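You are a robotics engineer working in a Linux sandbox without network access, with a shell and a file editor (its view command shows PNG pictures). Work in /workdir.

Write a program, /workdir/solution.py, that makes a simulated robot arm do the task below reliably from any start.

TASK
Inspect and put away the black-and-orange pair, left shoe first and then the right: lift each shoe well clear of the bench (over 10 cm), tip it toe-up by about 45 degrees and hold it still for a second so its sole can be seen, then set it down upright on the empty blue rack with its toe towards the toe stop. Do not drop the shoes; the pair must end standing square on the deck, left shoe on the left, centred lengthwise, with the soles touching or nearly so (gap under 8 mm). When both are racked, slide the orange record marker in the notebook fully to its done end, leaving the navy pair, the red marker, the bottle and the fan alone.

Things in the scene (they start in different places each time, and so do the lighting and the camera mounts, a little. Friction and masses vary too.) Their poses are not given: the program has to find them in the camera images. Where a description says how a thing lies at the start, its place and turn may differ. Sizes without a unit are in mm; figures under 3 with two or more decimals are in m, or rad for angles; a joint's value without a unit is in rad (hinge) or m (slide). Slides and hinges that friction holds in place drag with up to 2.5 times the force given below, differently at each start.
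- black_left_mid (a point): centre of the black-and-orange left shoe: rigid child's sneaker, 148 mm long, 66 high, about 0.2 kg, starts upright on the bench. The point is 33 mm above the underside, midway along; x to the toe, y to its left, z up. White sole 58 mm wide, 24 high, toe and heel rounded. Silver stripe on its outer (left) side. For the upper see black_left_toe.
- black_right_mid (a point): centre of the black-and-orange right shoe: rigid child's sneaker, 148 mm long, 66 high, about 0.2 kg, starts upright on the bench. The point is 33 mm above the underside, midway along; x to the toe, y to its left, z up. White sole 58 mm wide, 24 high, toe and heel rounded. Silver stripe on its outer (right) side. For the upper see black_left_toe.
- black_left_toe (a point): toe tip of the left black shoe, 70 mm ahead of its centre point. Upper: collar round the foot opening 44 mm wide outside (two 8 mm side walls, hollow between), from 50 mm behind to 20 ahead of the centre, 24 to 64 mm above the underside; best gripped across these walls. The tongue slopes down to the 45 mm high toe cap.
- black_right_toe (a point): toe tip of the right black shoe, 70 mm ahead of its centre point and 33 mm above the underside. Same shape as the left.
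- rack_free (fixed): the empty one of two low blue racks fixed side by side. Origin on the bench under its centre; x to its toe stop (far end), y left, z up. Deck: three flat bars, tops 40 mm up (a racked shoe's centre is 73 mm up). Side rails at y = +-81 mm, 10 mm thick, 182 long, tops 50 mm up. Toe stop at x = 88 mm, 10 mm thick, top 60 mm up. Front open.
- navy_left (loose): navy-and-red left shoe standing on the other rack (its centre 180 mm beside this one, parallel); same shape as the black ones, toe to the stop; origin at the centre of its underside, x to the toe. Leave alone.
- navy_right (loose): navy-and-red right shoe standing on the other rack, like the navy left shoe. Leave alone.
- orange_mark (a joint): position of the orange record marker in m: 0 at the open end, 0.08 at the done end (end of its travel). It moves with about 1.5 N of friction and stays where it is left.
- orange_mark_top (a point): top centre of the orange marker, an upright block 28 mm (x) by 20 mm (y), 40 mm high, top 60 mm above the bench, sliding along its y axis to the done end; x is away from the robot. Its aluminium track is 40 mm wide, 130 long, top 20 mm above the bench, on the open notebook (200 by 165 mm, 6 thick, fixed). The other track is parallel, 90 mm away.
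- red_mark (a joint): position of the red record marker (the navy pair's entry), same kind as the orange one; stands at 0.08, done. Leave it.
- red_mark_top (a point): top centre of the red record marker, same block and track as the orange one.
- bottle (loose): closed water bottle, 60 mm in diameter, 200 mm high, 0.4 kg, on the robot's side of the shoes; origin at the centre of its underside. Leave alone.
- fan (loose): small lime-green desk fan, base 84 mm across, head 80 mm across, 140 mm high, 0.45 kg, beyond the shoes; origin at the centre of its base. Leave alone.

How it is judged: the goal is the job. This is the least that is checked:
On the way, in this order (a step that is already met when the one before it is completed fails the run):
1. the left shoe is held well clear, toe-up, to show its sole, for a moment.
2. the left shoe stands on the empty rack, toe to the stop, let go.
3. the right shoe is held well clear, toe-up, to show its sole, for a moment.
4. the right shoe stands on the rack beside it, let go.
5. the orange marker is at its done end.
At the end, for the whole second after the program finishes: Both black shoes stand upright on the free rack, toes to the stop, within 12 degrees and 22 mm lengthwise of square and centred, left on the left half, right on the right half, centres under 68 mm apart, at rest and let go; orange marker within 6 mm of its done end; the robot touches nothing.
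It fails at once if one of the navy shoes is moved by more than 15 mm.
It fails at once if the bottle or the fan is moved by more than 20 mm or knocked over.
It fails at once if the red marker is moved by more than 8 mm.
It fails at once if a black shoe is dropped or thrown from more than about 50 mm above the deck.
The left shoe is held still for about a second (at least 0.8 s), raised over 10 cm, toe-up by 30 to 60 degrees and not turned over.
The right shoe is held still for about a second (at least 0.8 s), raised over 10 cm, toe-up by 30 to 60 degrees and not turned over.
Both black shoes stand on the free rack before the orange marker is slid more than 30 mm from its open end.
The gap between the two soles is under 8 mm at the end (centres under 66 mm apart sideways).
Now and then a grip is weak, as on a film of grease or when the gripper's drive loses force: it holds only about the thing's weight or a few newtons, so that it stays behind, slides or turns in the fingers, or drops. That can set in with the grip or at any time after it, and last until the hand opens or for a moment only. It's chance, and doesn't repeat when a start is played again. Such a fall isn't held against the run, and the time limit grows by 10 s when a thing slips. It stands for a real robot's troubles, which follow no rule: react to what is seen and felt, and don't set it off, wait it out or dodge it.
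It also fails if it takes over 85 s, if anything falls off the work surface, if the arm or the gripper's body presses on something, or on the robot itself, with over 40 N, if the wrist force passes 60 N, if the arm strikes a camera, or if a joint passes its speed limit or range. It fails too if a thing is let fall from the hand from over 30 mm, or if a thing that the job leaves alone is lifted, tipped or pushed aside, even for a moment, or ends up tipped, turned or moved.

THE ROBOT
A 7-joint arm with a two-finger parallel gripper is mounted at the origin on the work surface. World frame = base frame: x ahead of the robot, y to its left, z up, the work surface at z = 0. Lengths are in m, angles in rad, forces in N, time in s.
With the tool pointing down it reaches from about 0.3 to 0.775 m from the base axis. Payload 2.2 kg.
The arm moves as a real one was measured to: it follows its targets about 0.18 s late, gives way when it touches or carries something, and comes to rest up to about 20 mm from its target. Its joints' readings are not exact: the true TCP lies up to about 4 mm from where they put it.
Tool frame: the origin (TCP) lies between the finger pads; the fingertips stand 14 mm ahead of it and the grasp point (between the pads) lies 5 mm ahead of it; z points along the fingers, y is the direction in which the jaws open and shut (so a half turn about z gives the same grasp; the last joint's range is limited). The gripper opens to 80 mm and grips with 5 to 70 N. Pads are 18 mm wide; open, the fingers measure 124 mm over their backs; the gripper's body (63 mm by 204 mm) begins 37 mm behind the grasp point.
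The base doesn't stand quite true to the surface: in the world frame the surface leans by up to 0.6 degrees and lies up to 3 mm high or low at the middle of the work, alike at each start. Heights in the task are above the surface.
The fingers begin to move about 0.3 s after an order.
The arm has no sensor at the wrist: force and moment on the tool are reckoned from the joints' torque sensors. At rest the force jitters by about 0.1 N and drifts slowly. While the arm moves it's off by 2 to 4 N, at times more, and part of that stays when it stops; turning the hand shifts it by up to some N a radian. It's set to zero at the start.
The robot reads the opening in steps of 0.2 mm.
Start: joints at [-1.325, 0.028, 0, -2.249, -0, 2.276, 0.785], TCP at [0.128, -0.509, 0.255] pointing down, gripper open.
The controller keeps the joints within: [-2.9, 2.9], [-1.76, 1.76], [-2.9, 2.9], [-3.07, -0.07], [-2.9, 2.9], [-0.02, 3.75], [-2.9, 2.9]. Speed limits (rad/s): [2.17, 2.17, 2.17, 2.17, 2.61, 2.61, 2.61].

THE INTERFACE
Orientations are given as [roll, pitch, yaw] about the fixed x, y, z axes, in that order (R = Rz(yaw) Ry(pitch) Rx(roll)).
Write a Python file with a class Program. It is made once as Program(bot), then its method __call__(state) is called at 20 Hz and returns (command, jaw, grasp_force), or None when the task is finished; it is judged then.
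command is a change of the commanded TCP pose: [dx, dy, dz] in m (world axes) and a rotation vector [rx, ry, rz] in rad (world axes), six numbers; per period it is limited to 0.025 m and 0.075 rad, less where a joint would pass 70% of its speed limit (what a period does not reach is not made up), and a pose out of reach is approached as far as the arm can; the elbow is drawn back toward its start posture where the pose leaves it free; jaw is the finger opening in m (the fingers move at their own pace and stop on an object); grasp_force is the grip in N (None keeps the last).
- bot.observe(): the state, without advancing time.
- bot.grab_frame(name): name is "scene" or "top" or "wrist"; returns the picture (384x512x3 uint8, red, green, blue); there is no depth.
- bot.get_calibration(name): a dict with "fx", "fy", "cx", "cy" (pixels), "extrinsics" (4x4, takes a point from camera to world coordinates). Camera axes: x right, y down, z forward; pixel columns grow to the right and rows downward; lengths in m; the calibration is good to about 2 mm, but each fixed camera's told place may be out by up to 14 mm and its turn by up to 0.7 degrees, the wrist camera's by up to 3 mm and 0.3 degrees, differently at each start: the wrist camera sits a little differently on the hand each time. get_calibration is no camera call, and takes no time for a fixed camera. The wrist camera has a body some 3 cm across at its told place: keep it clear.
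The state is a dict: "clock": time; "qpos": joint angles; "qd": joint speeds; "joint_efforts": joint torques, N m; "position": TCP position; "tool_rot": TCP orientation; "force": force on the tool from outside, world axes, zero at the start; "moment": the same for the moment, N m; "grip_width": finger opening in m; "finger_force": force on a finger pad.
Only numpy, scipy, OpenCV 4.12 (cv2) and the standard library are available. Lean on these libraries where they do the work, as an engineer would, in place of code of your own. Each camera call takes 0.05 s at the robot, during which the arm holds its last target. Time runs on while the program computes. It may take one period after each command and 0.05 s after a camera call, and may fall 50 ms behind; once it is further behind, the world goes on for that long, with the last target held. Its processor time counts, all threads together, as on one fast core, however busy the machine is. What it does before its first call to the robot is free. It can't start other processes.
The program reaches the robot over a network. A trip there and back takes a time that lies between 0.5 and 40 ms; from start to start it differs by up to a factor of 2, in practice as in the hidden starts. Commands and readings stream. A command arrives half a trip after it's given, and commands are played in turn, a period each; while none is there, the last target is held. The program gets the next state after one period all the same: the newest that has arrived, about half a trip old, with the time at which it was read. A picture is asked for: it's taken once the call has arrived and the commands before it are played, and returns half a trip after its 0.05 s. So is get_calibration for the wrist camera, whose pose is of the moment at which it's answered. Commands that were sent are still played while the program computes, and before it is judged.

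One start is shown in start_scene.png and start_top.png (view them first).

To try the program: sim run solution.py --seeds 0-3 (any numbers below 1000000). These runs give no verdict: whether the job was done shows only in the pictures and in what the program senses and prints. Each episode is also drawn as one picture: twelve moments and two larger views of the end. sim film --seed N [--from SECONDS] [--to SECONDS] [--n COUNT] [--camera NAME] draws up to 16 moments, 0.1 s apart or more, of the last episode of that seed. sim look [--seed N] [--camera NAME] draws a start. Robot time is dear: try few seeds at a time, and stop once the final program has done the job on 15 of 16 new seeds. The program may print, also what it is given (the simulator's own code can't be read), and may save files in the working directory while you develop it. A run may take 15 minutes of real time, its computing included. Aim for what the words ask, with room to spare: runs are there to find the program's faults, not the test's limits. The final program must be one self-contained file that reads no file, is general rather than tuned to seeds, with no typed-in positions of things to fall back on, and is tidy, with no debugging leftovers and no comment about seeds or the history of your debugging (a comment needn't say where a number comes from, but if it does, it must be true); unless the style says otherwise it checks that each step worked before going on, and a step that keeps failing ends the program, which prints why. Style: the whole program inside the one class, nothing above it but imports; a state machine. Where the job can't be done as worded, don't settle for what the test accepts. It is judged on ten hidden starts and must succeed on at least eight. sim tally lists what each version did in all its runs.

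View /workdir/start_scene.png

View /workdir/start_top.png

```bash
cd /workdir; ls -la; sim --help; sim run --help; sim look --help; sim film --help; nproc; python3 -c "import cv2,scipy;print(cv2.__version__,scipy.__version__)"
```

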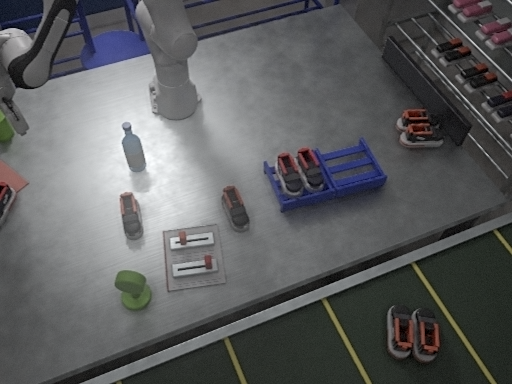

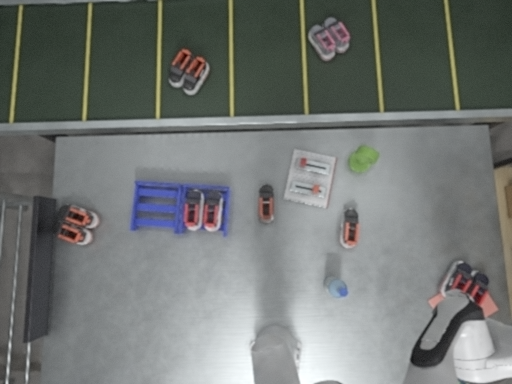

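```text
total 528
drwxr-xr-x  3 agent agent   4096 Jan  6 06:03 .
drwxr-xr-x 23 root  root    4096 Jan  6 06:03 ..
drwxr-xr-x  2 agent agent   4096 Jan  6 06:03 pics
-rw-r--r--  1 agent agent 282836 Jan  1  1970 start_scene.png
-rw-r--r--  1 agent agent 239362 Jan  1  1970 start_top.png
usage: sim [-h] {run,look,film,tally} ...

positional arguments:
  {run,look,film,tally}

options:
  -h, --help            show this help message and exit
usage: sim run [-h] [--seeds SEEDS] [--film] program

positional arguments:
  program

options:
  -h, --help     show this help message and exit
  --seeds SEEDS
  --film
usage: sim look [-h] [--seed SEED] [--camera CAMERA]

options:
  -h, --help       show this help message and exit
  --seed SEED
  --camera CAMERA
usage: sim film [-h] [--seed SEED] [--from START] [--to STOP] [--n N]
                [--camera CAMERA]

options:
  -h, --help       show this help message and exit
  --seed SEED
  --from START
  --to STOP
  --n N
  --camera CAMERA
4
4.12.0 1.16.1
```

```bash
cd /workdir; for s in 1 2 3 4 5 6; do sim look --seed $s --camera top; done; sim look --seed 1 --camera wrist; sim look --seed 1;  ls pics; sim tally
```

```text
picture: /workdir/pics/look_1.png
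picture: /workdir/pics/look_2.png
picture: /workdir/pics/look_3.png
picture: /workdir/pics/look_4.png
picture: /workdir/pics/look_5.png
picture: /workdir/pics/look_6.png
picture: /workdir/pics/look_7.png
picture: /workdir/pics/look_8.png
look_1.png
look_2.png
look_3.png
look_4.png
look_5.png
look_6.png
look_7.png
look_8.png
no runs yet
```

```bash
cd /workdir; python3 -c "
import cv2,numpy as np
I=[cv2.imread(f'pics/look_{i}.png') for i in range(1,9)]
print([i.shape for i in I])
cv2.imwrite('m.png',np.vstack([np.hstack(I[0:3]),np.hstack(I[3:6])]))
cv2.imwrite('m2.png',np.hstack(I[6:8]))
"
```

View /workdir/m.png

View /workdir/m2.png

```text
[(384, 512, 3), (384, 512, 3), (384, 512, 3), (384, 512, 3), (384, 512, 3), (384, 512, 3), (384, 512, 3), (384, 512, 3)]
```

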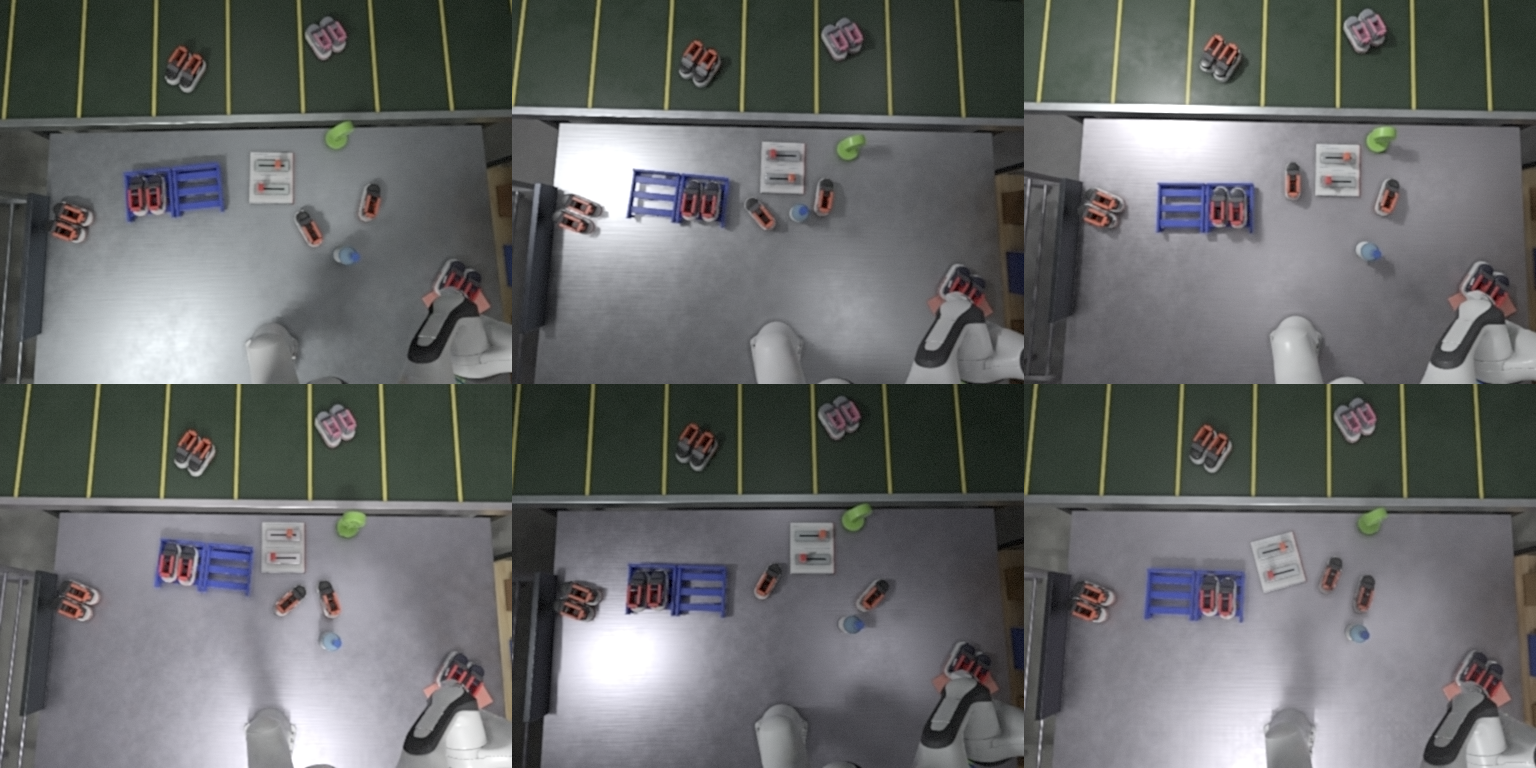

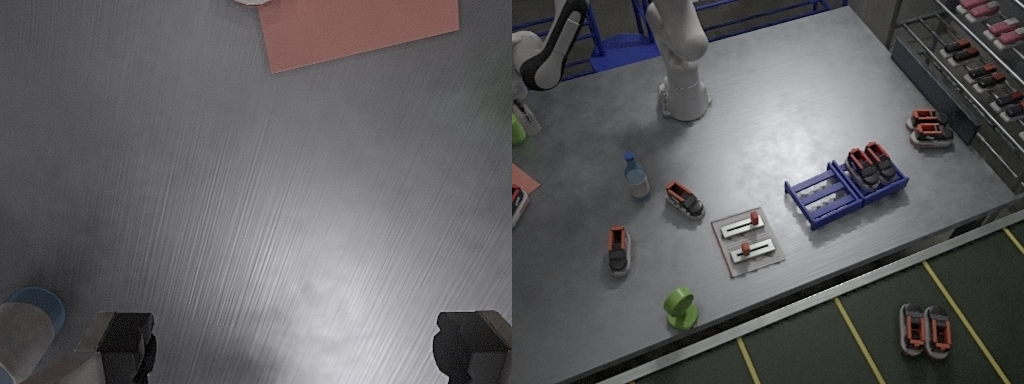

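```bash
cd /workdir; mkdir -p d; cat > probe.py <<'E'
import numpy as np, cv2, pickle, time
from scipy.spatial.transform import Rotation as Rot
class Program:
    def __init__(s,bot):
        s.bot=bot; s.g=s.run(); s.log=[]; s.tag=str(int(time.time()*10)%100000)
    def __call__(s,st):
        s.st=st
        return next(s.g,None)
    def shot(s,n):
        s.log.append((n,s.bot.grab_frame(n),s.bot.get_calibration(n),s.bot.observe()))
    def run(s):
        np.set_printoptions(precision=4,suppress=True)
        print(s.tag,s.st)
        for n in ('top','scene','wrist'):
            s.shot(n); print(n,s.log[-1][2])
        p=np.array(s.st['position']); R=Rot.from_euler('xyz',s.st['tool_rot'])
        tr=[]
        for tgt,yaw in (([.25,-.45,.38],-1.0),([.42,-.2,.33],0),([.5,-.2,.30],0),([.5,.0,.30],0),([.5,.2,.30],0),([.5,.36,.30],0)):
            tgt=np.array(tgt); Rt=Rot.from_euler('xyz',[np.pi,0,yaw])
            n=30; dp=tgt-p; dr=(Rt*R.inv()).as_rotvec()
            u=np.diff((1-np.cos(np.linspace(0,np.pi,n+1)))/2)
            for k in list(u)+[0]*14:
                p=p+dp*k
                yield np.r_[dp*k,dr*k],.08,None
                tr.append(np.r_[s.st['clock'],p,s.st['position'],s.st['force']])
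            R=Rt
            print(tgt,s.st['position']-tgt,s.st['tool_rot'],s.st['qpos'],s.st['force'])
            s.shot('wrist')
        pickle.dump((s.log,tr),open(f'd/probe{s.tag}.pk','wb'))
E
sim run probe.py --seeds 1-2; ls d
```

```text
seed 1: ran (15.12 s)
  peaks (forces smoothed over 0.04 s; joint_speed as a share of its limit): {'wrist_N': 1.0, 'joint_speed': 0.21}
  printed:
    54909 {'clock': 0.0, 'qpos': array([-1.3251,  0.0276,  0.0001, -2.2527,  0.    ,  2.2766,  0.7854]), 'qd': array([-0.002 , -0.001 ,  0.0024,  0.0015,  0.0014,  0.0024,  0.0009]), 'joint_efforts': array([ -0.2192, -29.447 ,  -0.1836,  21.4782,   0.4817,   2.4367,
             0.0298]), 'position': array([ 0.1274, -0.5078,  0.2531]), 'tool_rot': array([-3.1416,  0.0036, -1.325 ]), 'force': array([0., 0., 0.]), 'moment': array([ 0.0036, -0.0083,  0.0024]), 'finger_force': 0.0, 'grip_width': 0.08058499999999999}
    top {'fx': 327.0589732554717, 'fy': 327.0589732554717, 'cx': 258.9498612060438, 'cy': 194.2766134407975, 'extrinsics': array([[-0.0197, -0.9905,  0.136 ,  0.3605],
           [-0.9998,  0.0209,  0.0072,  0.0431],
           [-0.01  , -0.1358, -0.9907,  1.2309],
           [ 0.    ,  0.    ,  0.    ,  1.    ]])}
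    scene {'fx': 504.4101994208815, 'fy': 504.4101994208815, 'cx': 244.0481425108658, 'cy': 201.68535297237236, 'extrinsics': array([[ 0.3913,  0.7656, -0.5106,  1.311 ],
           [ 0.9201, -0.317 ,  0.2299, -0.3007],
           [ 0.0142, -0.5598, -0.8285,  1.3274],
           [ 0.    ,  0.    ,  0.    ,  1.    ]])}
    wrist {'fx': 393.86664090494764, 'fy': 393.86664090494764, 'cx': 252.08819804330534, 'cy': 189.18874943463996, 'extrinsics': array([[-0.9697, -0.2286, -0.086 ,  0.1606],
           [-0.2442,  0.9069,  0.3434, -0.5792],
           [-0.0005,  0.354 , -0.9352,  0.3323],
           [ 0.    ,  0.    ,  0.    ,  1.    ]])}
    [ 0.25 -0.45  0.38] [ 0.0005 -0.0021 -0.0078] [ 3.1291 -0.0127 -1.0175] [-1.1577 -0.128   0.0928 -2.1159 -0.      2.0017  0.7374] [ 0.1326  1.7367 -0.6311]
    [ 0.42 -0.2   0.33] [-0.0007 -0.0002  0.0003] [ 3.1398  0.0081 -0.0179] [-0.6618 -0.2454  0.2077 -2.3409  0.052   2.0934  0.317 ] [ 0.8386  7.8195 -1.5527]
    [ 0.5 -0.2  0.3] [-0.0064  0.0028 -0.0031] [-3.125  -0.0047  0.014 ] [-0.5099 -0.0087  0.1249 -2.1747  0.022   2.1638  0.3741] [-1.0643  8.6666  0.2168]
    [0.5 0.  0.3] [ 0.0039 -0.002  -0.0046] [-3.1385  0.0132  0.0191] [-0.1969 -0.0823  0.1894 -2.2619  0.022   2.1677  0.7456] [1.1002 6.881  0.8641]
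    [0.5 0.2 0.3] [-0.006  -0.0027 -0.0036] [-3.1284 -0.0008  0.0127] [ 0.1544 -0.011   0.2218 -2.1805  0.0175  2.1751  1.139 ] [ 3.6548  6.7974 -0.413 ]
    [0.5  0.36 0.3 ] [-0.0032 -0.0033 -0.005 ] [-3.1277 -0.0084  0.0135] [ 0.4629  0.2183  0.1688 -1.8902 -0.035   2.1201  1.4175] [1.7464 7.4268 0.9501]
seed 2: ran (15.14 s)
  peaks (forces smoothed over 0.04 s; joint_speed as a share of its limit): {'wrist_N': 1.01, 'joint_speed': 0.21}
  printed:
    54906 {'clock': 0.0, 'qpos': array([-1.3251,  0.0276,  0.0001, -2.2526, -0.    ,  2.2766,  0.7854]), 'qd': array([ 0.0015, -0.    ,  0.0012, -0.0022,  0.0011,  0.0012,  0.0001]), 'joint_efforts': array([ -0.2198, -29.4508,  -0.1898,  21.4733,   0.4791,   2.4354,
             0.0254]), 'position': array([ 0.1274, -0.5078,  0.2532]), 'tool_rot': array([-3.1416,  0.0036, -1.325 ]), 'force': array([0., 0., 0.]), 'moment': array([ 0.0009,  0.0047, -0.0026]), 'finger_force': 0.0, 'grip_width': 0.08058499999999999}
    top {'fx': 327.0589732554717, 'fy': 327.0589732554717, 'cx': 258.9498612060438, 'cy': 194.2766134407975, 'extrinsics': array([[ 0.013 , -0.9908,  0.1348,  0.3788],
           [-0.9996, -0.016 , -0.0211,  0.0562],
           [ 0.0231, -0.1345, -0.9906,  1.2453],
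           [ 0.    ,  0.    ,  0.    ,  1.    ]])}
    scene {'fx': 504.4101994208815, 'fy': 504.4101994208815, 'cx': 244.0481425108658, 'cy': 201.68535297237236, 'extrinsics': array([[ 0.3673,  0.778 , -0.5097,  1.3213],
           [ 0.9301, -0.3083,  0.1997, -0.2691],
           [-0.0018, -0.5474, -0.8369,  1.3514],
           [ 0.    ,  0.    ,  0.    ,  1.    ]])}
    wrist {'fx': 393.86664090494764, 'fy': 393.86664090494764, 'cx': 252.08819804330534, 'cy': 189.18874943463996, 'extrinsics': array([[-0.9697, -0.2286, -0.086 ,  0.1606],
           [-0.2442,  0.9069,  0.3434, -0.5792],
           [-0.0005,  0.354 , -0.9352,  0.3323],
           [ 0.    ,  0.    ,  0.    ,  1.    ]])}
    [ 0.25 -0.45  0.38] [ 0.0005 -0.0021 -0.0078] [ 3.1291 -0.0127 -1.0175] [-1.1577 -0.128   0.0928 -2.1159  0.      2.0017  0.7374] [-1.417  -1.2934 -1.7942]
    [ 0.42 -0.2   0.33] [-0.0007 -0.0002  0.0003] [ 3.1398  0.0081 -0.0179] [-0.6618 -0.2454  0.2077 -2.3409  0.052   2.0934  0.317 ] [1.6192 0.8683 2.079 ]
    [ 0.5 -0.2  0.3] [-0.0064  0.0028 -0.0031] [-3.125  -0.0047  0.014 ] [-0.5099 -0.0087  0.1249 -2.1747  0.022   2.1638  0.3741] [-0.8211  1.443   0.1227]
    [0.5 0.  0.3] [ 0.0039 -0.002  -0.0046] [-3.1385  0.0132  0.0191] [-0.1969 -0.0823  0.1895 -2.2619  0.022   2.1677  0.7456] [ 0.4784 -0.4112 -0.9788]
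    [0.5 0.2 0.3] [-0.006  -0.0027 -0.0036] [-3.1284 -0.0008  0.0127] [ 0.1544 -0.011   0.2218 -2.1805  0.0175  2.1751  1.139 ] [-0.0987 -0.5515 -0.3104]
    [0.5  0.36 0.3 ] [-0.0032 -0.0033 -0.005 ] [-3.1277 -0.0084  0.0134] [ 0.4629  0.2183  0.1688 -1.8902 -0.035   2.1201  1.4175] [-1.7713  0.5045 -0.1948]
seed 1 drawn, picture: /workdir/pics/film_2_1.png
seed 2 drawn, picture: /workdir/pics/film_2_2.png
2 run
probe54906.pk
probe54909.pk
```

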